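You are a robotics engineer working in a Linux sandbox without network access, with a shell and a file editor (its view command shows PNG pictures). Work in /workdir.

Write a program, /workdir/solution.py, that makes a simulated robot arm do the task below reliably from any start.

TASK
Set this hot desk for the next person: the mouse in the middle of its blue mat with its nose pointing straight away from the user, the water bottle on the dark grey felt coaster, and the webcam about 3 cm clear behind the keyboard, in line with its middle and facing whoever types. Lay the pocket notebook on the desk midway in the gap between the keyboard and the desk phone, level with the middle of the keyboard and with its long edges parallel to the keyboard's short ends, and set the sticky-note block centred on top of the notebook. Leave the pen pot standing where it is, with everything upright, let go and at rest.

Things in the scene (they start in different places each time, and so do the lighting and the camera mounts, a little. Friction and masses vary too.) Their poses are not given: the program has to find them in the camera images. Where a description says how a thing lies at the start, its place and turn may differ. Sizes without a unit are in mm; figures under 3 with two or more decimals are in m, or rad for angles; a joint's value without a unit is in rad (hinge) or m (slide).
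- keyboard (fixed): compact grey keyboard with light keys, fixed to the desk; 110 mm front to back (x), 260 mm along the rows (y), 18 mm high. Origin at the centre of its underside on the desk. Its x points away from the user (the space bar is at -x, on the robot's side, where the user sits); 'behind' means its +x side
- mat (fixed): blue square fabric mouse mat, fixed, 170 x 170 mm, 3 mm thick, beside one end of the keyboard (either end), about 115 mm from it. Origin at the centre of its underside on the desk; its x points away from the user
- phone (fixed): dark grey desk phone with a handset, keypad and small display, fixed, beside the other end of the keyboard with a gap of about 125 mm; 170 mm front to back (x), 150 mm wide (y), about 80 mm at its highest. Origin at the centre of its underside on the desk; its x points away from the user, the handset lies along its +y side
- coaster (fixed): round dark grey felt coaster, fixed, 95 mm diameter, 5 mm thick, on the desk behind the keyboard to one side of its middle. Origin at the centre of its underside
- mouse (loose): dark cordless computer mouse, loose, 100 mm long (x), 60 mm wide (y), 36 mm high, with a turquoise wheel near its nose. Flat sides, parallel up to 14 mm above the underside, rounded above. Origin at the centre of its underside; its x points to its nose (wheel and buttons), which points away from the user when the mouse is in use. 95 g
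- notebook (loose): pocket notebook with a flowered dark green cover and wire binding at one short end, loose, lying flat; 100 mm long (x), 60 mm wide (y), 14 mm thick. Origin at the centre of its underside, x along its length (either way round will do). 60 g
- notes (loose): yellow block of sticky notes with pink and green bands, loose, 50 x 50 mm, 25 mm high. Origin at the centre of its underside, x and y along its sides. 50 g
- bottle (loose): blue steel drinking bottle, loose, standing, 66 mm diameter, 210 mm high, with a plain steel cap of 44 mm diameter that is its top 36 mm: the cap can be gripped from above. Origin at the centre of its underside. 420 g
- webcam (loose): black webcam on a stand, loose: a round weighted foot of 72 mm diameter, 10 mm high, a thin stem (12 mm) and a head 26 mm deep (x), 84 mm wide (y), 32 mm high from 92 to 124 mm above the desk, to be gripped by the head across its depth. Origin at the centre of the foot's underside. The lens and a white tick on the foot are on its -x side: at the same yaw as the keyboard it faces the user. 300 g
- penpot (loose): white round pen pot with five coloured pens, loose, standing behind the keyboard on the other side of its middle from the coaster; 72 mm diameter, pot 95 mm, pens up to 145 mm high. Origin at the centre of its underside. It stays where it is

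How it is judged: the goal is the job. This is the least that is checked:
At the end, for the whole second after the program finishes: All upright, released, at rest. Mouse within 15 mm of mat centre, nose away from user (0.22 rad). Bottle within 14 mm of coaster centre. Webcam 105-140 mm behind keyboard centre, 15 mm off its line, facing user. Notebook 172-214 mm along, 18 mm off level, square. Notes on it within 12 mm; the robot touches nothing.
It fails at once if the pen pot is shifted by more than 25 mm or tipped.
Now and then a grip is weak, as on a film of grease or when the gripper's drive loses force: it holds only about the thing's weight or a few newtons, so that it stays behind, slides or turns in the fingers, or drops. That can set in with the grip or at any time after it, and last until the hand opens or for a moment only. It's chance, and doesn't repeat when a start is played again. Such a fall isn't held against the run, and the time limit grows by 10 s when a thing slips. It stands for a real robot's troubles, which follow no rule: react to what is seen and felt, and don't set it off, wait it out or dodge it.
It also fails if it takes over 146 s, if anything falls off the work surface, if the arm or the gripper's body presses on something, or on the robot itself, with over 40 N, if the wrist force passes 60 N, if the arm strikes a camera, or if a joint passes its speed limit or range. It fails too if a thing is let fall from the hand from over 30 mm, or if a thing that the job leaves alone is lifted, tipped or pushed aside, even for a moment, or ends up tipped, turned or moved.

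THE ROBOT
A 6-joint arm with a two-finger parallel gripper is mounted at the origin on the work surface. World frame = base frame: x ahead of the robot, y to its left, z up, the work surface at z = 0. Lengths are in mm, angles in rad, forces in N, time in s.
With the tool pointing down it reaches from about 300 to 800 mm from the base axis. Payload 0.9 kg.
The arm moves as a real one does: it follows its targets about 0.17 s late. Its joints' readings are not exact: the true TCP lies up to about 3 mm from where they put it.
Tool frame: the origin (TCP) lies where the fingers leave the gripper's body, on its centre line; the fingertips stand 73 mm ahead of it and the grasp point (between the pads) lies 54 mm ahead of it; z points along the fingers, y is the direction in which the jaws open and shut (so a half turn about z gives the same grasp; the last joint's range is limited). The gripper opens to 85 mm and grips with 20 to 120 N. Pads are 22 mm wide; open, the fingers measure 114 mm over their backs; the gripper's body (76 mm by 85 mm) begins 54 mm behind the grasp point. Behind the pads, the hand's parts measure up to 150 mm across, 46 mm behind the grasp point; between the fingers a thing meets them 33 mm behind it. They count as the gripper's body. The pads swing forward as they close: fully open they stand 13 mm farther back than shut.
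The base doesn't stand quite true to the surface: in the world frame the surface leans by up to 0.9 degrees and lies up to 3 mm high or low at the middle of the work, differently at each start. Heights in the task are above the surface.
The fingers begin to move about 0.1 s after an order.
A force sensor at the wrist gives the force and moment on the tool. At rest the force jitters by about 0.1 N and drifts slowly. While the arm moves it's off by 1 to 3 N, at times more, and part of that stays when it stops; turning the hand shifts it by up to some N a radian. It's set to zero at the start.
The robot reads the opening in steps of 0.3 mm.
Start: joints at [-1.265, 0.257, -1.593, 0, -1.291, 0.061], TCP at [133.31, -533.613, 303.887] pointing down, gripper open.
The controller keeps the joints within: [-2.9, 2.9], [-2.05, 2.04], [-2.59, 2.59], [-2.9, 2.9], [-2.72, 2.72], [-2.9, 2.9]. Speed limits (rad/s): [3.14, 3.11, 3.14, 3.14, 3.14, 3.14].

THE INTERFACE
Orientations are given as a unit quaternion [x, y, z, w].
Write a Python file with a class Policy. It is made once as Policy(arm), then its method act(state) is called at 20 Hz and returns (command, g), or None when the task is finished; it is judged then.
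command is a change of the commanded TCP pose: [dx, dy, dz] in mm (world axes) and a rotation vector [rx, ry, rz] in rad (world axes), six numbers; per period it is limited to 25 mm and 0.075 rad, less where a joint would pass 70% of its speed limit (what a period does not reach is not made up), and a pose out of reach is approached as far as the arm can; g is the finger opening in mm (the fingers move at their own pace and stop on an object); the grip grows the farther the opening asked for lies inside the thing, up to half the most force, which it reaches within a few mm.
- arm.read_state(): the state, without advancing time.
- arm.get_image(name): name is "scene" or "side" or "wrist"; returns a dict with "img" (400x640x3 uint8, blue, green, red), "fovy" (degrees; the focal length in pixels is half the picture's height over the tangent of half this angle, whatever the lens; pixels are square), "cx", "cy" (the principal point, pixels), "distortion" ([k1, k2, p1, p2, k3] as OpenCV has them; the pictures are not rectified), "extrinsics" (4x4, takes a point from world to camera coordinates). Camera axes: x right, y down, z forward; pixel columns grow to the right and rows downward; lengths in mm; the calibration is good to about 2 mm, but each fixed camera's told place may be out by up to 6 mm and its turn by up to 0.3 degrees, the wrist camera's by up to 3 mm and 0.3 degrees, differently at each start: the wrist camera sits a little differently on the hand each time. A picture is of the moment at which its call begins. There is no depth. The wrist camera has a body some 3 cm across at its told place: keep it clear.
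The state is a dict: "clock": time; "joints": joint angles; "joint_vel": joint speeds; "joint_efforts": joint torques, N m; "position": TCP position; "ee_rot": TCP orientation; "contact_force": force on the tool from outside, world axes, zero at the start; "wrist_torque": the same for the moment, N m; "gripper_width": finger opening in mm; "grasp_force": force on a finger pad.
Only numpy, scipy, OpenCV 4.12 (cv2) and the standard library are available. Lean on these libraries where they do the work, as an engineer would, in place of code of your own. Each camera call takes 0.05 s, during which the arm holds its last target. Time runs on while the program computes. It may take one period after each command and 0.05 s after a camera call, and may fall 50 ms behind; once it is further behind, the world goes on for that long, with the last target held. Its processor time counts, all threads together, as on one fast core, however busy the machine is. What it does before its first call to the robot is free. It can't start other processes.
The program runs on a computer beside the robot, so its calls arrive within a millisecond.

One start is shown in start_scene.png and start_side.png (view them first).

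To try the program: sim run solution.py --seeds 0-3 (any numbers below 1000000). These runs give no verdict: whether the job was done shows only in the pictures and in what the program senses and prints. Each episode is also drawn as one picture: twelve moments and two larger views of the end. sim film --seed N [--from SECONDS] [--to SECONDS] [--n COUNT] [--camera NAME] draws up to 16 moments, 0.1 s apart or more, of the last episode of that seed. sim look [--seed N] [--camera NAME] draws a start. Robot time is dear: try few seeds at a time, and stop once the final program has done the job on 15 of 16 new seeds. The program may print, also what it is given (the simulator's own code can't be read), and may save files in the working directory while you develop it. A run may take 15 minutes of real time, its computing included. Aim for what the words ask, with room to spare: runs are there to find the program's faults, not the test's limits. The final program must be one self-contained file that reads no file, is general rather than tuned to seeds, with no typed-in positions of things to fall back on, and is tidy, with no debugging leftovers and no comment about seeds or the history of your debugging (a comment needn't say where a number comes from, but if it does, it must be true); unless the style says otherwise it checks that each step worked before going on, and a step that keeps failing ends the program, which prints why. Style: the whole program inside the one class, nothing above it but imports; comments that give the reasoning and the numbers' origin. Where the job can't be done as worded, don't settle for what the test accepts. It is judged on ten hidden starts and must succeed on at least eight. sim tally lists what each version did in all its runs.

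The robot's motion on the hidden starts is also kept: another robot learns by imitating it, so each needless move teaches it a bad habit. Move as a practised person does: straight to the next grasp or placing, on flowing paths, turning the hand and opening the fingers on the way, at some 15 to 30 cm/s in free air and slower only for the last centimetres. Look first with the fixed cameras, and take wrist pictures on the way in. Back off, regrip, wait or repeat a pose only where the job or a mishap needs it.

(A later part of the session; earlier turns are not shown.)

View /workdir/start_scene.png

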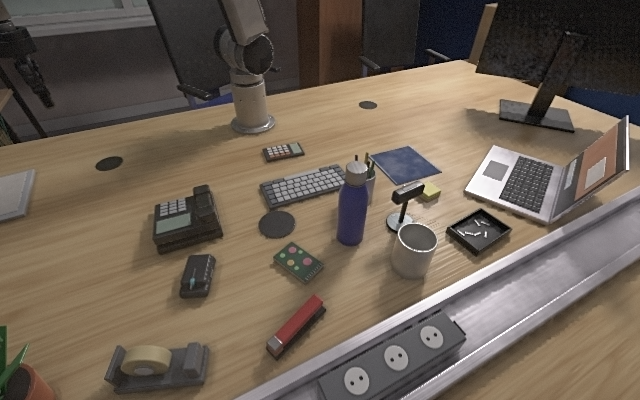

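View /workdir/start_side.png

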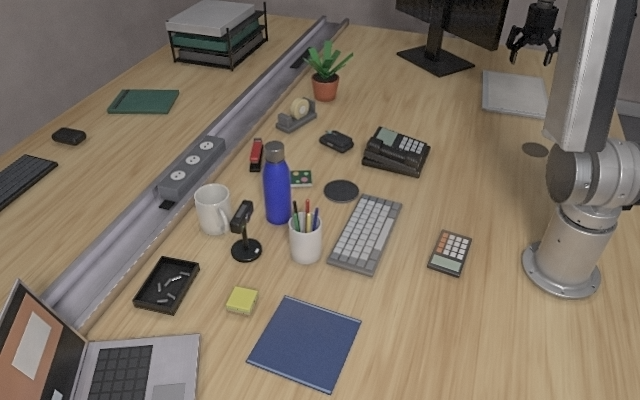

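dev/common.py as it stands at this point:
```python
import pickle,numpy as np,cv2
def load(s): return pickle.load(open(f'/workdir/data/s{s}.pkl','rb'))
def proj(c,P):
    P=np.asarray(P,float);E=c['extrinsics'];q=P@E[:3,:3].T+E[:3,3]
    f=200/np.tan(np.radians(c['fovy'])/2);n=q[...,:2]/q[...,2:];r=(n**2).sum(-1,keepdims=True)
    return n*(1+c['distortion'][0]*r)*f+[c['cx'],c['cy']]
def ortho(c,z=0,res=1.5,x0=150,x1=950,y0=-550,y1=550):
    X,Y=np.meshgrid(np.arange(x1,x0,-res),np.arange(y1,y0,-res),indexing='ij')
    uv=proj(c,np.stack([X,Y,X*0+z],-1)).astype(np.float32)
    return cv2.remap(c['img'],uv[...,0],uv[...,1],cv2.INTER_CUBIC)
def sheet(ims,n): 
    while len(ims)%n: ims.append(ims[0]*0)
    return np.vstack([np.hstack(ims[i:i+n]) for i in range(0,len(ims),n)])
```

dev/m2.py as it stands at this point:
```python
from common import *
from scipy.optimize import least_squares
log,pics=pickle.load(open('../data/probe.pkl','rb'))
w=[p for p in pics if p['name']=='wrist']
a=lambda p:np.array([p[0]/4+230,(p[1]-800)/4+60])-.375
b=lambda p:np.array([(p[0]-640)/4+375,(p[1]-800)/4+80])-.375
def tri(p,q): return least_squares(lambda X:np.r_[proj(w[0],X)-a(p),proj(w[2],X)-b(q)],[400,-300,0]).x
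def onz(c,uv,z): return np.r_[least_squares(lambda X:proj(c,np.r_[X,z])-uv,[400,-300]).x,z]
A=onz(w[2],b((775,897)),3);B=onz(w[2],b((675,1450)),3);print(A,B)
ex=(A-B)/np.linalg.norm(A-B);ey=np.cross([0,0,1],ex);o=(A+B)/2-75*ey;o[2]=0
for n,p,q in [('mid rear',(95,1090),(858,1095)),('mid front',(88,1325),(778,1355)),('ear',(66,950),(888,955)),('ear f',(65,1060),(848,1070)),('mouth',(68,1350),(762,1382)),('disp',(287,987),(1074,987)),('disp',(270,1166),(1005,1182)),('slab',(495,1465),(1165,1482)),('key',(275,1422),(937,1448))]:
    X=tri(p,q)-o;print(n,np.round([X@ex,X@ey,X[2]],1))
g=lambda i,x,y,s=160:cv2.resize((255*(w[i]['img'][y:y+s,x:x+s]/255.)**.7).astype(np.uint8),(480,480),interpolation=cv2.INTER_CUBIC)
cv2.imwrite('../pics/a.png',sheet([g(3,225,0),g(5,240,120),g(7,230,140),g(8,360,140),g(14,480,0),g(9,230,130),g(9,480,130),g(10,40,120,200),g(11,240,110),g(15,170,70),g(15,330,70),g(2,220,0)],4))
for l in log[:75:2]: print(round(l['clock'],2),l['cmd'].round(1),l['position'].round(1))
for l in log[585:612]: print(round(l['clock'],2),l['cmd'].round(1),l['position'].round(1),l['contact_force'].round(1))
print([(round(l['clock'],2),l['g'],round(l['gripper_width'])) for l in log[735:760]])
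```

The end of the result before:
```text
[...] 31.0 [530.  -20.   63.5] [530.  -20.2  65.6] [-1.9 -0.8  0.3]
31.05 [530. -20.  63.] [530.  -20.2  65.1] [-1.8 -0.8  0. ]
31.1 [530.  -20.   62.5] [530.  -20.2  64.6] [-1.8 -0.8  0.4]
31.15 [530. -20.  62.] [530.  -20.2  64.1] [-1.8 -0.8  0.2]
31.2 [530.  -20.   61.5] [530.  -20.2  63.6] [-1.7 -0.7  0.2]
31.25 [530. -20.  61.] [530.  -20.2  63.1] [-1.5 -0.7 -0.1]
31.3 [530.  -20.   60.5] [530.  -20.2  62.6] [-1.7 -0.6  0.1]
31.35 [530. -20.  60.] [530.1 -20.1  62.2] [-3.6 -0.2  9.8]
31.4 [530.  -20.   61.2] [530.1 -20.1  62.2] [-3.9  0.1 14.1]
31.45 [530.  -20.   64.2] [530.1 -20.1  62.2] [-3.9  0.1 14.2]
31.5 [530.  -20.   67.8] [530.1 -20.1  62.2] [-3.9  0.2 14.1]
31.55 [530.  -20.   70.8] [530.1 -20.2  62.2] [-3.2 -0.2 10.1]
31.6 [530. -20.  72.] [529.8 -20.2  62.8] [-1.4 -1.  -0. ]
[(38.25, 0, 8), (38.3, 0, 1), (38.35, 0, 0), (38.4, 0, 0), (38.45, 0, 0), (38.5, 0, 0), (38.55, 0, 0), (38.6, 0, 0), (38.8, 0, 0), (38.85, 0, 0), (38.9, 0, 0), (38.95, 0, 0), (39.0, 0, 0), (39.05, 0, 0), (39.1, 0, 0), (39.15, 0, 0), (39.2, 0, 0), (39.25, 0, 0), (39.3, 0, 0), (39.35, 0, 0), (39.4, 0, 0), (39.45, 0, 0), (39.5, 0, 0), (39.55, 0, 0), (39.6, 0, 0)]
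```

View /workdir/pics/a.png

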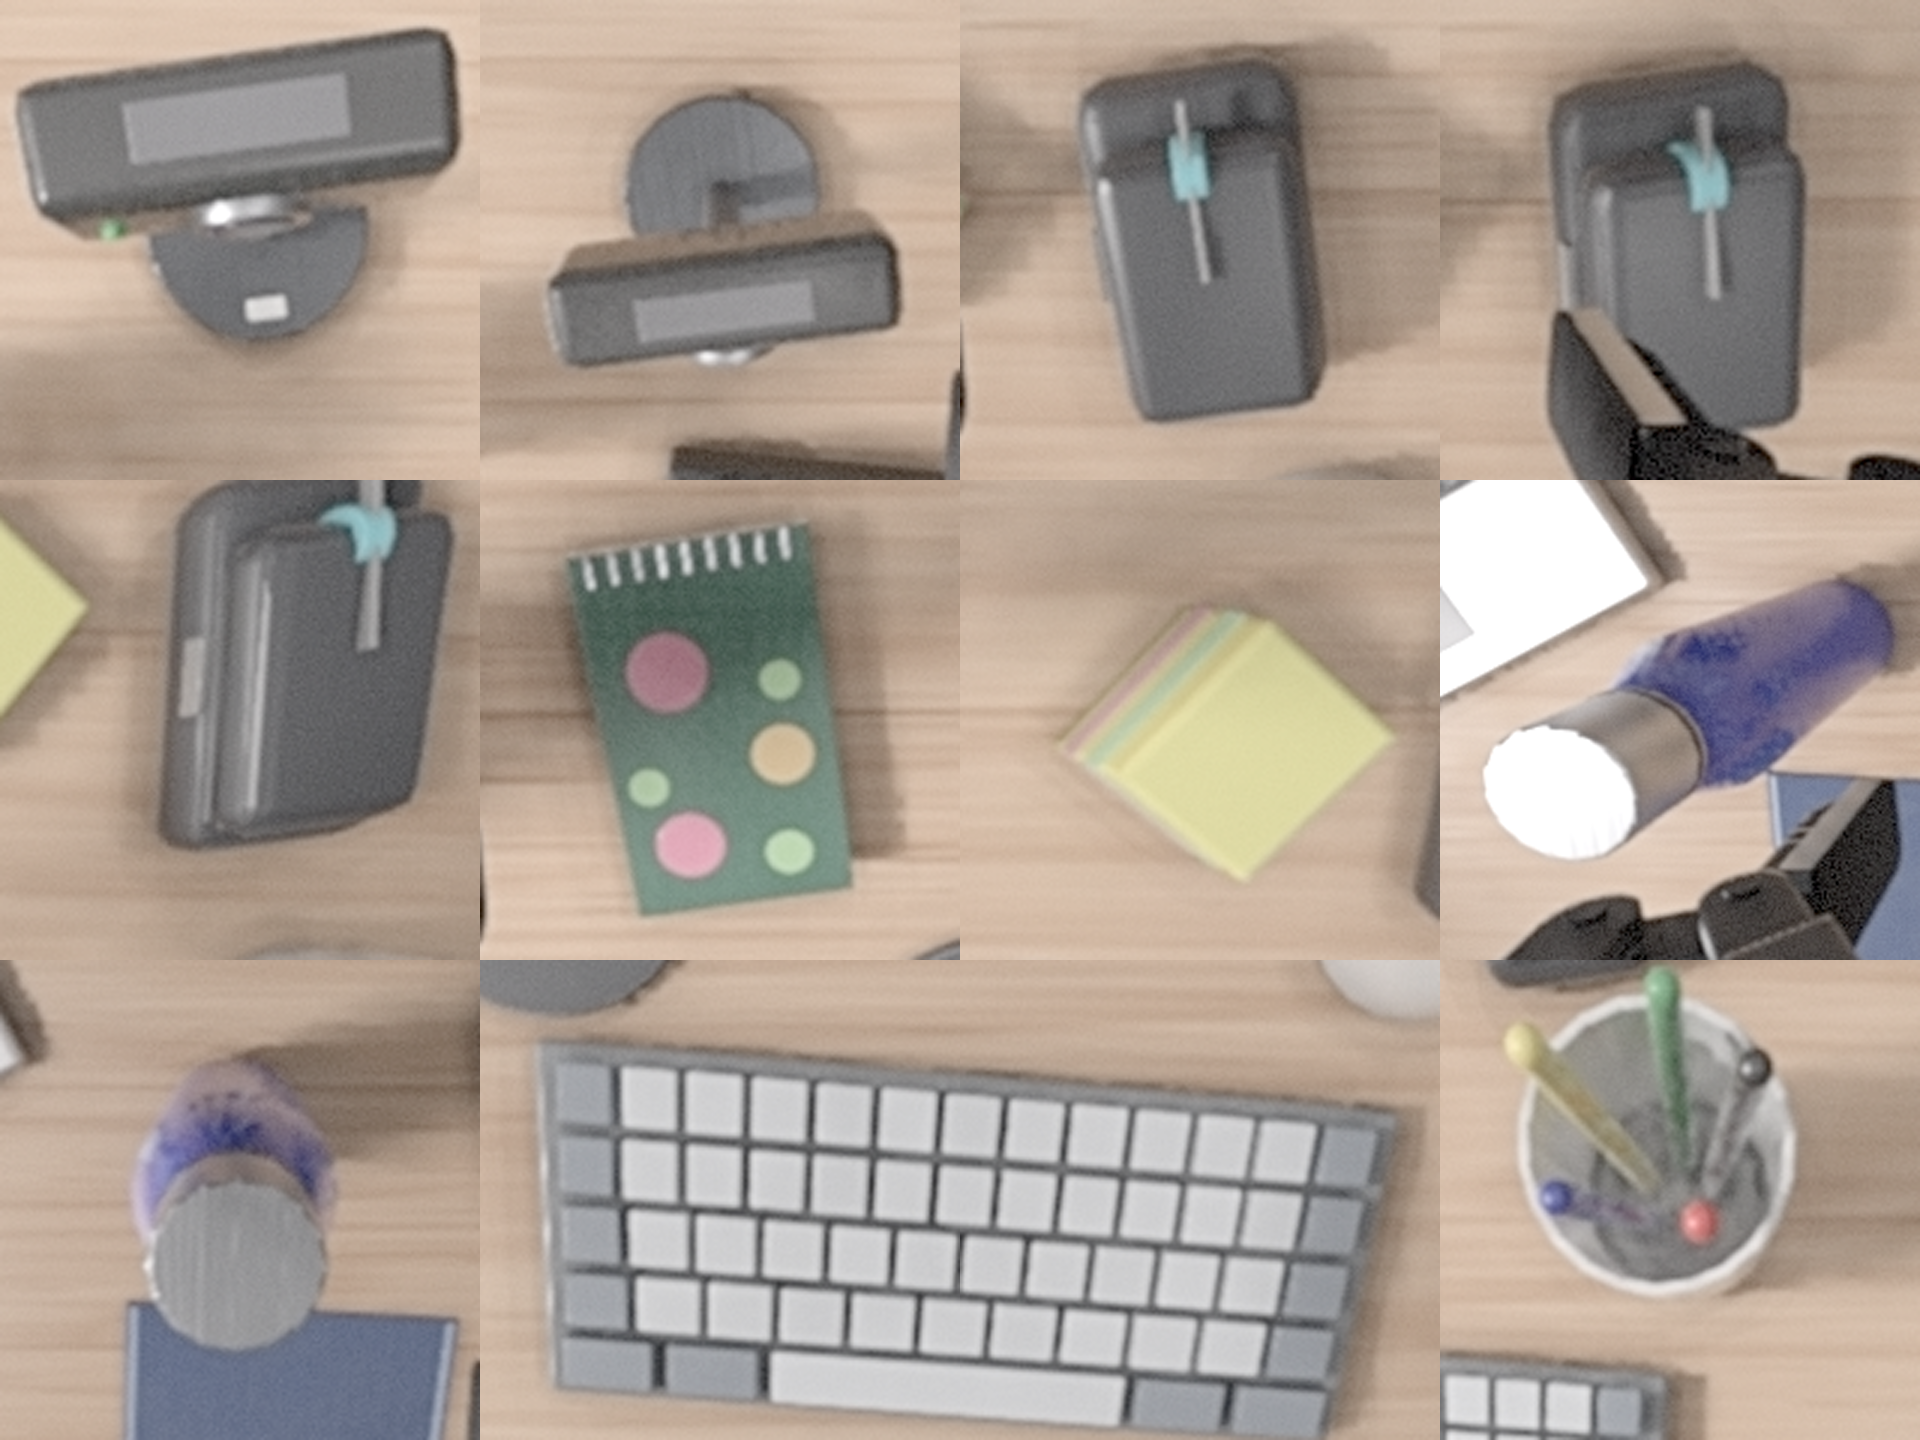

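```bash
cd /workdir/dev; cat > p1.py <<'E'
from itertools import product
from types import SimpleNamespace

import cv2
import numpy as np
from scipy.ndimage import gaussian_filter1d
from scipy.spatial import ConvexHull
from scipy.spatial.transform import Rotation


class Policy:
    """Sets the hot desk with five pick-and-place moves.

    Seeing: each thing is found by colour and size in the two fixed cameras,
    then its outline is fitted to the edges in every picture taken. One Kalman
    filter holds the things' poses, the lean of the desk and the cameras'
    mounting errors, so a close wrist picture of one thing improves them all.

    Moving: the order, the grips and the paths are chosen on a height map. The
    job is a generator that yields one command per control period.

    Units are mm, rad, N and s. A thing's pose is (x, y, yaw); the hand always
    points down and its pose is (x, y, z, yaw) of the TCP.
    """

    class Failure(Exception):
        """A step cannot be done; the message says why."""

    # ------------------------------------------------------------ the things

    # Each thing is a union of convex parts. Overall sizes are the task's; the
    # smaller features were measured or judged in wrist pictures.
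    #   ("box", x0, x1, y0, y1, z0, z1, edge radius, rise of z per mm of x)
    #   ("round", (radius, z), ...)
    SHAPES = {
        "bottle": [("round", (31, 0), (33, 4), (33, 145), (29, 160), (21, 174)),
                   ("round", (22, 174), (22, 210))],
        "keyboard": [("box", -55, 55, -130, 130, 0, 12, 2, 0),
                     ("box", -50, 50, -125, 125, 12, 18, 0, 0)],
        "mat": [("box", -85, 85, -85, 85, 0, 3, 0, 0)],
        "penpot": [("round", (34, 0), (36, 4), (36, 95))],
        "phone": [("box", -85, 85, -75, 75, 0, 22, 4, 0),
                  ("box", -78, 80, -74, 74, 22, 41, 4, 0.165),
                  ("box", -40, 40, 32, 66, 41, 54, 3, 0.165),
                  ("box", -81, -39, 27, 73, 41, 62, 6, 0.165),
                  ("box", 36, 78, 27, 73, 41, 62, 6, 0.165)],
        "coaster": [("round", (47.5, 0), (47.5, 5))],
        "notes": [("box", -25, 25, -25, 25, 0, 25, 0, 0)],
        "notebook": [("box", -50, 50, -30, 30, 0, 14, 0, 0)],
        "webcam": [("round", (36, 0), (36, 10)), ("round", (6, 10), (6, 92)),
                   ("box", -13, 13, -42, 42, 92, 124, 4, 0)],
        "mouse": [("box", -50, 50, -30, 30, 0, 21, 7, 0),
                  ("box", -45, 27, -27, 27, 14, 36, 7, 0)],
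    }
    # The turn after which a thing looks the same; 0 for round things.
    SYMMETRY = {"bottle": 0, "penpot": 0, "coaster": 0, "mat": np.pi / 2,
                "notes": np.pi / 2, "keyboard": np.pi, "notebook": np.pi,
                "phone": 2 * np.pi, "webcam": 2 * np.pi, "mouse": 2 * np.pi}
    # Level slices to search for: (colour, height, radius or half sides).
    SLICES = {
        "bottle": [("blue", 30, 33), ("blue", 85, 33), ("blue", 140, 33)],
        "keyboard": [("grey", 15, (55, 130))],
        "mat": [("blue", 3, (85, 85))],
        "penpot": [("pale", 25, 36), ("pale", 55, 36), ("solid", 90, 36)],
        "phone": [("solid", 25, (85, 75))],
        "coaster": [("grey", 5, 47.5)],
        "notes": [("yellow", 24, (25, 25))],
        "notebook": [("green", 14, (50, 30)), ("solid", 12, (50, 30))],
        "webcam": [("dark", 8, 36), ("dark", 110, (13, 42))],
        "mouse": [("dark", 18, (50, 30))],
    }
    # The marks that tell front from back: the wheel and the tick on the foot.
    MARKS = {"mouse": (25, 0, 36), "webcam": (-26, 0, 10)}
    CAMERAS = ("scene", "side", "wrist")
    LOOSE = ("bottle", "webcam", "mouse", "notebook", "notes")

#CONSTANTS
    def __init__(self, arm):
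        self.arm = arm
        self.parts = {name: [self.vertices(part) for part in shape]
                      for name, shape in self.SHAPES.items()}

        # The filter's state: the desk (height, two slopes), a shift and a turn
        # for each camera, and a pose for each thing. The spreads are a little
        # over half of the bounds that the task gives.
        spread = [2, 0.009, 0.009]
        self.slot = {}
        for name in self.CAMERAS:
            self.slot[name] = slice(len(spread), len(spread) + 6)
            spread += [1.6 if name == "wrist" else 4] * 3 + [0.003] * 3
        for name in self.SHAPES:
            self.slot[name] = slice(len(spread), len(spread) + 3)
            spread += [0] * 3
        self.mean = np.zeros(len(spread))
        self.cov = np.diag(np.square(spread))
        self.standing = {}  # things located and not in the hand: height of their support
        self.facing = dict.fromkeys(self.MARKS, 0.0)  # evidence that the front is right
#INIT

    # -------------------------------------------------------------- geometry

    @staticmethod
    def vertices(part):
        """Points whose convex hull is one part of a shape."""
        if part[0] == "round":
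            angles = np.linspace(0, 2 * np.pi, 32, endpoint=False)
            return np.array([(r * np.cos(a), r * np.sin(a), z)
                             for r, z in part[1:] for a in angles])
        low, high = np.array(part[1:7], float).reshape(3, 2).T
        radius, rise = part[7:]
        rounding = np.array(list(product((0, 1), repeat=3))[1:], float)
        rounding *= radius / np.linalg.norm(rounding, axis=1, keepdims=True)
        points = np.vstack([(low + high) / 2 + sign * ((high - low) / 2 - radius + rounding)
                            for sign in np.array(list(product((-1, 1), repeat=3)))])
        points[:, 2] += rise * points[:, 0]
        return np.unique(points, axis=0)

    @staticmethod
    def wrap(angle, period=2 * np.pi):
        return (angle + period / 2) % period - period / 2

    @staticmethod
    def turned(points, yaw):
        """2D or 3D points turned about the vertical."""
        points = np.array(points, float)
        c, s = np.cos(yaw), np.sin(yaw)
        points[..., :2] = points[..., :2] @ [[c, s], [-s, c]]
        return points

    def pose(self, name):
        return self.mean[self.slot[name]].copy()

    @staticmethod
    def desk_terms(xy):
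        """The desk leans about the middle of the arm's 300 to 800 mm reach."""
        return np.array([1, xy[0] - 550, xy[1]])

    def desk(self, xy):
        return self.desk_terms(xy) @ self.mean[:3]

    def frame(self, name):
        """(x, y, z, yaw) of a standing thing's origin."""
        x, y, yaw = self.pose(name)
        return np.array([x, y, self.desk((x, y)) + self.standing[name], yaw])

    def to_world(self, points, frame):
        return self.turned(points, frame[3]) + frame[:3]

    @staticmethod
    def finger_reach(opening):
        """Fingertips ahead of the TCP, as found by touching the desk."""
        return np.interp(opening, (0, 44, 60, 70, 85), (73, 71, 68, 65.5, 60))

    def hand_boxes(self, opening):
        """The hand as boxes about the TCP (x to the camera, z up).

        The body and pads are as in the task; the linkage was read off pictures
        of the hand at openings of 60, 70 and 85 mm.
        """
        tip, jaw = -self.finger_reach(opening), opening / 2
        boxes = [(-38, 38, -43, 43, 0, 250)]
        for half, inner, outer, low, high in ((11, jaw, jaw + 14, tip, tip + 45),
                                              (19, jaw - 5, jaw + 32, tip + 44, 10),
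                                              (19, 0, 64 + opening / 10, -8, 50)):
            boxes += [(-half, half, inner, outer, low, high),
                      (-half, half, -outer, -inner, low, high)]
        return boxes

    def hand_now(self):
        """The measured hand pose; its yaw is the base's angle less the last joint's."""
        joints = self.state["joints"]
        rough = joints[0] - joints[5]
        axis = Rotation.from_quat(self.state["ee_rot"]).apply((1, 0, 0))
        yaw = rough + self.wrap(np.arctan2(axis[1], axis[0]) - rough)
        return np.append(self.state["position"], yaw)

    # -------------------------------------------------------------- pictures

    def picture(self, camera):
        """Takes a picture and works out its colour maps and where the robot is in it."""
        shot = self.arm.get_image(camera)
        extrinsics = np.asarray(shot["extrinsics"])
        view = SimpleNamespace(
            camera=camera, axes=extrinsics[:3, :3],
            origin=-extrinsics[:3, :3].T @ extrinsics[:3, 3],
            focal=len(shot["img"]) / 2 / np.tan(np.radians(shot["fovy"]) / 2),
            centre=np.array([shot["cx"], shot["cy"]]), distortion=shot["distortion"],
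            # In logarithms, shade shifts all channels alike; the 12 tames dark noise.
            log=cv2.log(shot["img"].astype(np.float32) + 12),
            robot=np.zeros(shot["img"].shape[:2], np.uint8))
        view.colour = self.colour_maps(view.log)
        hand = self.hand_now()
        boxes = self.hand_boxes(self.state["gripper_width"])
        if camera == "wrist":
            # Of the body, only the narrow palm reaches into this camera's view.
            boxes[0] = (-28, 28, -43, 43, 0, 30)
        for box in boxes:
            corners = list(product(box[:2], box[2:4], box[4:]))
            self.paint(view.robot, view, [self.to_world(corners, hand)])
        if self.held:
            frame = self.held_frame(hand)
            self.paint(view.robot, view,
                       [self.to_world(p, frame) for p in self.parts[self.held.name]])
        view.robot = cv2.dilate(view.robot, np.ones((15, 15), np.uint8))
        return view

    @staticmethod
    def colour_maps(log):
        """Soft 0..1 maps of each colour, judged against the wood nearby.

        The wood fills most of any picture and shares its light and glare with
        whatever stands on it, which makes it the reference.
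        """
        def ramp(value, zero, one):
            return np.clip((value - zero) / (one - zero), 0, 1)

        blue, green, red = cv2.split(cv2.GaussianBlur(log, (0, 0), 0.8))
        features = cv2.merge([red - blue, green - (red + blue) / 2, green])
        coarse = features[4::8, 4::8]
        wood = (coarse[..., 0] > 0.2) & (np.abs(coarse[..., 1]) < 0.08)
        wood &= coarse[..., 2] > np.median(coarse[..., 2]) - 0.35
        weight = wood.astype(np.float32) + 1e-4
        nearby = (cv2.GaussianBlur(coarse * weight[..., None], (0, 0), 4)
                  / cv2.GaussianBlur(weight, (0, 0), 4)[..., None])
        nearby = cv2.resize(nearby, log.shape[1::-1])
        warmth = features[..., 0] / np.maximum(nearby[..., 0], 0.2)  # wood 1, grey near 0
        tint = features[..., 1] - nearby[..., 1] * np.clip(warmth, 0, 1)  # green is positive
        light = green - nearby[..., 2]

        cool = ramp(warmth + 0.45 * np.minimum(light + 0.25, 0), 0.75, 0.4)
        tinted = ramp(np.abs(tint), 0.06, 0.13)
        bluish = ramp(warmth, -0.15, -0.6)
        grey = cool * (1 - tinted) * (1 - bluish)
        return {"solid": np.maximum(cool, tinted), "blue": bluish, "grey": grey,
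                "dark": grey * ramp(light, -0.1, -0.4),
                "pale": ramp(warmth, 0.85, 0.55) * (1 - bluish) * ramp(light, -0.6, -0.3),
                "yellow": ramp(tint, 0.07, 0.14) * ramp(warmth, 0.5, 0.9),
                "green": ramp(tint, 0.03, 0.09) * ramp(warmth, 0.8, 0.5)}

    @staticmethod
    def project(view, points):
        """World points to pixels (cv2.projectPoints is too slow for whole maps)."""
        local = (points - view.origin) @ view.axes.T
        depth = np.maximum(local[..., 2], 5)
        x, y = local[..., 0] / depth, local[..., 1] / depth
        k1, k2, p1, p2, k3 = view.distortion
        r2 = np.minimum(x * x + y * y, 2.5)  # the lens model folds back far outside the picture
        gain = 1 + r2 * (k1 + r2 * (k2 + r2 * k3)) + 2 * (p1 * y + p2 * x)
        return np.stack([x * gain + p2 * r2, y * gain + p1 * r2], -1) * view.focal + view.centre

    @staticmethod
    def sample(image, pixels, outside=0):
        return cv2.remap(image, pixels.astype(np.float32), None, cv2.INTER_LINEAR,
                         borderValue=outside)

    def paint(self, mask, view, parts):
        for points in parts:
            pixels = np.round(self.project(view, points)).astype(np.int32)
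            cv2.fillConvexPoly(mask, cv2.convexHull(pixels), 1)

    def apparent(self, name, view):
        """Where a camera, with its mounting error, sees a thing; and the filter's row for that."""
        frame = self.frame(name)
        rows = np.zeros((4, len(self.mean)))
        rows[[0, 1, 3], self.slot[name]] = np.eye(3)
        rows[2, :3] = self.desk_terms(frame)
        mount = self.slot[view.camera]
        rows[:3, mount] = np.vstack([view.axes, np.cross(view.axes, frame[:3] - view.origin)]).T
        return frame + rows[:, mount] @ self.mean[mount], rows

    def covered(self, view, names):
        """Mask of the pixels taken up by the robot and by the named things."""
        mask = np.zeros_like(view.robot)
        for name in names:
            frame = self.apparent(name, view)[0]
            self.paint(mask, view, [self.to_world(p, frame) for p in self.bulk(name)])
        return cv2.dilate(mask, np.ones((5, 5), np.uint8)) | view.robot

    def bulk(self, name):
        """A thing's parts as an obstacle: the pot is stretched to the 145 mm of its pens."""
        if name == "penpot":
            return [self.parts[name][0] * (1, 1, 145 / 95)]
        return self.parts[name]

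    def height(self, name):
        return max(part[:, 2].max() for part in self.bulk(name))

    def hiding(self, name, view):
        """Mask of what may stand between a camera and a thing."""
        def distance(thing):
            return np.linalg.norm(self.pose(thing)[:2] - view.origin[:2])

        def top(thing):
            return self.standing[thing] + self.height(thing)

        return self.covered(view, [
            other for other in self.standing if other != name
            and (top(other) > top(name) if top(name) < 20
                 else top(other) > 20 and distance(other) < distance(name))])

    # ------------------------------------------------------ fitting outlines

    def outline(self, name, frame, view, hidden):
        """Visible points of a thing's silhouette: pixels, outward normals, and
        how far each moves along its normal per unit of (x, y, z, yaw)."""
        hulls = []
        for part in self.parts[name]:
            points = self.to_world(part, frame)
            pixels = self.project(view, points)
            ring = cv2.convexHull(pixels.astype(np.float32), returnPoints=False)[:, 0]
            ring = np.append(ring, ring[0])
            sides = np.diff(pixels[ring], axis=0)
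            lengths = np.linalg.norm(sides, axis=1) + 1e-9
            normals = sides[:, ::-1] * (1, -1) / lengths[:, None]
            hulls.append((points[ring], np.append(0, np.cumsum(lengths)), normals,
                          np.sum(normals * pixels[ring[:-1]], axis=1)))
        spacing = max(2, sum(hull[1][-1] for hull in hulls) / 120)
        found = []
        for hull in hulls:
            corners, along, normals, _ = hull
            at = np.arange(0, along[-1], spacing)
            points = np.column_stack([np.interp(at, along, axis) for axis in corners.T])
            pixels = self.project(view, points)
            outer = np.ones(len(at), bool)
            for other in hulls:
                if other is not hull:
                    outer &= (pixels @ other[2].T - other[3]).max(axis=1) > 0.3
            side = np.searchsorted(along, at, side="right") - 1
            found.append(np.hstack([points, pixels, normals[side]])[outer])
        found = np.vstack(found)
        if not len(found):
            return None
        seen = self.sample(hidden, found[None, :, 3:5], outside=1)[0] == 0
        if seen.sum() < 15 or seen.mean() < 0.4:
            return None
        points, pixels, normals = np.split(found[seen], (3, 5), axis=1)
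        moves = [*np.eye(3), np.cross((0, 0, 1), points - frame[:3]) * bool(self.SYMMETRY[name])]
        slopes = np.column_stack([
            np.sum((self.project(view, points + 0.01 * move) - pixels) * normals, axis=1) / 0.01
            for move in moves])
        return pixels, normals, slopes

    def edges(self, view, pixels, normals, reach):
        """Edge strength (0..1) at half-pixel steps along each normal.

        An edge counts most where it has a thing inside and wood outside, which
        sets the outline apart from shadows, grain and printed patterns.
        """
        steps = np.arange(-2 * reach - 4, 2 * reach + 5) / 2
        lines = pixels[:, None] + steps[:, None] * normals[:, None]
        level = np.exp(self.sample(view.log, lines) / 2)
        solid = self.sample(view.colour["solid"], lines, outside=1)
        contrast = np.linalg.norm(level[:, 5:-3] - level[:, 3:-5], axis=2)
        return contrast / (contrast + 1.5) * np.clip(0.3 + solid[:, :-8] - solid[:, 8:], 0.1, 1)

    def fit(self, name, frame, view, hidden, shift, turn):
        """Fits a thing's outline in one picture within +-shift and +-turn of a frame.

        Returns the frame seen, its information matrix and the share of the
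        outline that lies on edges, or None if too little of it is in sight.
        """
        line = self.outline(name, frame, view, hidden)
        if line is None:
            return None
        # A grid search first, so that the fit does not lock on to the nearest edge.
        pixels, normals, slopes = line
        span = np.linspace(-1, 1, 11)
        trials = np.stack(np.meshgrid(span * shift, span * shift, 0,
                                      np.linspace(-turn, turn, 7)), -1).reshape(-1, 4)
        offsets = trials @ slopes[::2].T
        reach = int(np.abs(offsets).max()) + 1
        strength = gaussian_filter1d(self.edges(view, pixels[::2], normals[::2], reach),
                                     max(1, reach / 8))
        scores = strength[np.arange(len(strength)), (2 * (offsets + reach) + 0.5).astype(int)]
        frame = frame + trials[scores.sum(axis=1).argmax()]

        for reach in (4, 2):
            line = self.outline(name, frame, view, hidden)
            if line is None:
                return None
            pixels, normals, slopes = line
            steps = np.arange(-2 * reach, 2 * reach + 1) / 2
            strength = self.edges(view, pixels, normals, reach)
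            peak = steps[(strength * np.exp(-(steps / reach) ** 2 / 4)).argmax(axis=1)]
            strength = strength * (np.abs(steps - peak[:, None]) <= 1) + 1e-6
            offset = strength ** 4 @ steps / np.sum(strength ** 4, axis=1)
            strength = strength.max(axis=1)
            # A fifth unknown lets blur swell the outline, lest that be read as nearness.
            design = np.column_stack([slopes, np.ones(len(slopes))])
            damping = np.diag([0.003, 0.003, 0.003, 1, 4])
            step = np.zeros(5)
            for scale in (2, 1, 0.7):
                weight = strength / (1 + ((offset - design @ step) / scale) ** 2)
                info = design.T @ (design * weight[:, None]) + damping
                step = np.linalg.solve(info, design.T @ (weight * offset))
            frame = frame + step[:4]
        on_edge = (np.abs(offset - design @ step) < 1.2) * np.minimum(strength / 0.3, 1)
        return SimpleNamespace(frame=frame, cov=np.linalg.inv(info)[:4, :4],
                               quality=on_edge.mean())

    def measure(self, name, view):
        """Improves the filter with one picture of one thing; tells whether it was seen."""
        expected, rows = self.apparent(name, view)
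        middle = self.project(view, expected[:3] + (0, 0, self.height(name) / 2))
        if np.any(np.abs(middle - view.centre) > view.centre):
            return False
        # What no fit can average away: the arm's readings and the shapes' roughness.
        noise = np.diag(np.square([0.8, 0.8, 0.8, 0.012])) * (4 if name == "phone" else 1)
        doubt = rows @ self.cov @ rows.T + noise
        hidden = self.hiding(name, view)
        fit = self.fit(name, expected, view, hidden,
                       shift=np.clip(2.5 * np.sqrt(np.trace(doubt[:3, :3])), 5, 16),
                       turn=np.clip(3 * np.sqrt(doubt[3, 3]), 0.04, 0.3))
        if fit is None or fit.quality < 0.5:
            return False
        surprise = fit.frame - expected
        # Neighbouring edge points err together, so the fit is trusted less than it claims.
        weight = np.linalg.inv(doubt + 3 * fit.cov / fit.quality ** 2)
        if surprise @ weight @ surprise > 25:
            return False
        gain = self.cov @ rows.T @ weight
        self.mean += gain @ surprise
        self.cov -= gain @ rows @ self.cov
        self.cov = (self.cov + self.cov.T) / 2
        if name in self.MARKS:
            self.facing[name] += self.mark_evidence(name, fit.frame, view, hidden)
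            if self.facing[name] < 0:
                self.facing[name] *= -1
                self.mean[self.slot[name]][2] += np.pi
        return True

    def mark_evidence(self, name, frame, view, hidden):
        """How much more the mark shows where it should than at the opposite end."""
        patch = np.stack(np.meshgrid(np.arange(-7, 8), np.arange(-7, 8), 0), -1)[:, :, 0]
        shown = []
        for flip in (0, np.pi):
            pixels = self.project(view, self.to_world(patch + self.MARKS[name],
                                                      frame + (0, 0, 0, flip)))
            blue, green, red = cv2.split(self.sample(view.log, pixels))
            value = (blue + green) / 2 - red if name == "mouse" else green - np.median(green)
            # A hidden end counts as halfway between a plain surface and a faint mark.
            shown.append(0.15 if self.sample(hidden, pixels, outside=1).any() else value.max())
        return shown[0] - shown[1]

    # -------------------------------------------------------- finding things

    def assume(self, name, pose, shift, turn, support=0):
        """Starts a thing's estimate afresh, with the given spreads."""
        slot = self.slot[name]
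        self.mean[slot] = pose
        self.cov[slot, :] = self.cov[:, slot] = 0
        self.cov[slot, slot] = np.diag(np.square([shift, shift, turn]))
        self.standing[name] = support

    def top_view(self, view, image, height, outside=0):
        """A picture's map laid on the grid, as if all in it were at one height."""
        points = np.dstack([self.grid, np.full(self.grid.shape[:2], height)])
        # Projection is smooth, so every fourth cell is enough to interpolate from.
        rows, columns = self.grid.shape[:2]
        sparse = self.project(view, cv2.resize(points, (columns // 4, rows // 4)))
        return self.sample(image, cv2.resize(sparse, (columns, rows)), outside)

    def search_area(self, name):
        """The cells and yaws at which the task's description allows a thing."""
        if name in ("mat", "phone", "penpot", "coaster"):
            keyboard = self.pose("keyboard")
            behind, along = cv2.split(self.turned(self.grid - keyboard[:2], -keyboard[2]))
            if name in ("mat", "phone"):
                # Half the keyboard, the gap and half the thing add up to 330 for both.
                area = (np.abs(behind) < 80) & (np.abs(np.abs(along) - 330) < 50)
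            else:
                area = (behind > 80) & (behind < 190) & (np.abs(along) < 240)
            opposite = {"phone": "mat", "coaster": "penpot"}.get(name)
            if opposite:
                area &= along * self.from_keyboard(self.pose(opposite))[1] < 0
            return area, [keyboard[2]]
        radius = np.linalg.norm(self.grid, axis=2)
        half = min(self.SYMMETRY[name], np.pi) / 2
        return (radius > 280) & (radius < 810), np.arange(-half, half + 1e-6, np.pi / 16)

    def from_keyboard(self, point):
        keyboard = self.pose("keyboard")
        return self.turned(point[:2] - keyboard[:2], -keyboard[2])

    def candidates(self, name, views, masks):
        """The best few poses at which a thing's slices, and not their surroundings,
        have its colour in all the pictures."""
        area, yaws = self.search_area(name)
        scores = np.zeros((len(yaws), *area.shape), np.float32)
        for colour, height, size in self.SLICES[name]:
            # A hidden pixel speaks neither for nor against.
            maps = [self.top_view(view, np.where(mask, np.float32(0.4), view.colour[colour]),
                                  height, outside=0.4) for view, mask in zip(views, masks)]
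            agreed = (np.min(maps, axis=0) + np.mean(maps, axis=0)) / 2
            cells = int((np.linalg.norm(size) + 16) / self.CELL)
            offsets = np.moveaxis(np.mgrid[-cells:cells + 1, -cells:cells + 1], 0, -1) * self.CELL
            for score, yaw in zip(scores, yaws):
                beyond = (np.linalg.norm(offsets, axis=2) - size if np.isscalar(size)
                          else np.max(np.abs(self.turned(offsets, -yaw)) - size, axis=2))
                inside, ring = beyond < 0, (beyond > 4) & (beyond < 16)
                kernel = inside / inside.sum() - 0.8 * ring / ring.sum()
                score += cv2.filter2D(agreed, -1, kernel) / len(self.SLICES[name])
        best = scores.max(axis=0) * area
        enough = max(0.15, 0.6 * best.max())
        for _ in range(3):
            cell = np.unravel_index(best.argmax(), best.shape)
            if best[cell] < enough:
                return
            yield best[cell], np.append(self.grid[cell], yaws[scores[:, cell[0], cell[1]].argmax()])
            best[np.linalg.norm(self.grid - self.grid[cell], axis=2) < 35] = 0

    def find(self, name, views):
        """Looks for a thing all over the desk; tells whether it was found."""
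        self.standing.pop(name, None)
        # A loose thing may lie on a flat one, so those do not rule their pixels out.
        taken = [other for other in self.standing
                 if self.height(other) > 15 or other == "coaster" and name != "bottle"]
        found = []
        for score, pose in self.candidates(name, views, [self.covered(v, taken) for v in views]):
            self.assume(name, pose, 12, 0.15)
            fits, facing = [], 0
            for view in views:
                hidden = self.hiding(name, view)
                fit = self.fit(name, self.apparent(name, view)[0], view, hidden, 14, 0.2)
                if fit:
                    fits.append(fit)
                    if name in self.MARKS and fit.quality > 0.4:
                        facing += self.mark_evidence(name, fit.frame, view, hidden)
            if fits:
                pose[2] = max(fits, key=lambda fit: fit.quality).frame[3] + np.pi * (facing < 0)
                found.append((score + np.mean([fit.quality for fit in fits]), pose, abs(facing)))
        for _, pose, facing in sorted(found, key=lambda entry: -entry[0]):
            self.assume(name, pose, 12, 0.1)
            self.facing[name] = facing
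            if sum(self.measure(name, view) for view in views):
                return True
        self.standing.pop(name, None)
        return False

    def map_clutter(self, views):
        """Heights of whatever else is on the desk: as high as a cell looks solid from
        every camera, without the known things accounting for that in all of them."""
        known = [self.covered(view, self.standing) for view in views]
        solid = np.ones(self.grid.shape[:2], bool)
        for height in range(10, 200, 15):
            for view in views:
                solid &= self.top_view(view, view.colour["solid"], height, outside=1) > 0.4
            explained = [self.top_view(view, mask, height, outside=1)
                         for view, mask in zip(views, known)]
            if height == 10:
                solid &= ~np.all(explained, axis=0)
            self.clutter[cv2.morphologyEx(solid.astype(np.uint8), cv2.MORPH_OPEN,
                                          np.ones((5, 5), np.uint8)) > 0] = height + 10
E
cat > tp.py <<'E'
import sys,time
from common import *
cv2.setNumThreads(1)
import os
if os.path.exists('../solution.py'):
    sys.path.insert(0,'..'); from solution import Policy
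else:
    from p1 import Policy as P0
    class Policy(P0):
        CELL=4
        def __init__(s,a):
            super().__init__(a); s.held=None
            s.grid=np.moveaxis(np.mgrid[40:904:4,-640:640:4],0,-1).astype(float).copy(); s.clutter=np.zeros(s.grid.shape[:2],np.uint8)
class Arm:
    def get_image(s,n): return s.d[n]
def draw(p,v,img,ok=None,k=2):
    im=cv2.resize(img,None,fx=k,fy=k,interpolation=cv2.INTER_CUBIC)
    im[cv2.resize(v.robot,None,fx=k,fy=k)>0,0]=120
    for n in p.standing:
        l=p.outline(n,p.apparent(n,v)[0],v,p.hiding(n,v))
        if l:
            for q in l[0]: cv2.circle(im,tuple(int(x) for x in (q+.5)*k),1 if k>1 else 0,(0,255,0) if ok is None or ok.get(n) else (0,0,255),-1)
    return im
def survey(d):
    a=Arm();a.d=d;p=Policy(a);p.state=d['state']
    vs=[p.picture(n) for n in('scene','side')]
    miss=[n for n in p.SHAPES if not p.find(n,vs)]
    p.map_clutter(vs)
    return p,vs,miss
if __name__=='__main__':
    np.set_printoptions(precision=2,suppress=True,linewidth=200)
    for s in range(int(sys.argv[1]),int(sys.argv[2])+1):
        d=load(s);t=time.process_time();p,vs,miss=survey(d);t=time.process_time()-t
        o=''
        for n in p.standing:
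            q=[p.fit(n,p.apparent(n,v)[0],v,p.hiding(n,v),4,.04) for v in vs]
            x=p.pose(n);o+=' %s %d,%d%s[%s]'%(n[:2]+n[-1],x[0],x[1],',%.2f'%p.wrap(x[2],p.SYMMETRY[n]) if p.SYMMETRY[n] else '',''.join('-' if f is None else str(min(9,int(f.quality*10))) for f in q))
        print(s,'%.1fs'%t,miss or '',o)
        cv2.imwrite(f'../pics/o{s}.png',np.hstack([draw(p,v,d[v.camera]['img'])[160:780,200:1060] for v in vs]))
        cv2.imwrite(f'../pics/c{s}.png',p.clutter[::-1,::-1])
E
OMP_NUM_THREADS=1 python3 tp.py 0 23; python3 -c "
from common import *
cv2.imwrite('../pics/a.png',sheet([cv2.imread(f'../pics/o{s}.png') for s in (5,6,10)],1))"
```

View /workdir/pics/a.png

```text
Traceback (most recent call last):
  File "/workdir/dev/tp.py", line 33, in <module>
    d=load(s);t=time.process_time();p,vs,miss=survey(d);t=time.process_time()-t
                                              ~~~~~~^^^
  File "/workdir/dev/tp.py", line 27, in survey
    miss=[n for n in p.SHAPES if not p.find(n,vs)]
                                     ~~~~~~^^^^^^
  File "/workdir/dev/p1.py", line 524, in find
    fit = self.fit(name, self.apparent(name, view)[0], view, hidden, 14, 0.2)
  File "/workdir/dev/p1.py", line 378, in fit
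    line = self.outline(name, frame, view, hidden)
  File "/workdir/dev/p1.py", line 329, in outline
    found.append(np.hstack([points, pixels, normals[side]])[outer])
                                            ~~~~~~~^^^^^^
IndexError: index 6 is out of bounds for axis 0 with size 6
[ WARN:0@0.008] global loadsave.cpp:275 findDecoder imread_('../pics/o5.png'): can't open/read file: check file path/integrity
[ WARN:0@0.008] global loadsave.cpp:275 findDecoder imread_('../pics/o6.png'): can't open/read file: check file path/integrity
[ WARN:0@0.008] global loadsave.cpp:275 findDecoder imread_('../pics/o10.png'): can't open/read file: check file path/integrity
Traceback (most recent call last):
  File "<string>", line 3, in <module>
    cv2.imwrite('../pics/a.png',sheet([cv2.imread(f'../pics/o{s}.png') for s in (5,6,10)],1))
    ~~~~~~~~~~~^^^^^^^^^^^^^^^^^^^^^^^^^^^^^^^^^^^^^^^^^^^^^^^^^^^^^^^^^^^^^^^^^^^^^^^^^^^^^^
cv2.error: OpenCV(4.12.0) :-1: error: (-5:Bad argument) in function 'imwrite'
> Overload resolution failed:
>  - img data type = object is not supported
>  - Expected Ptr<cv::UMat> for argument 'img'
```

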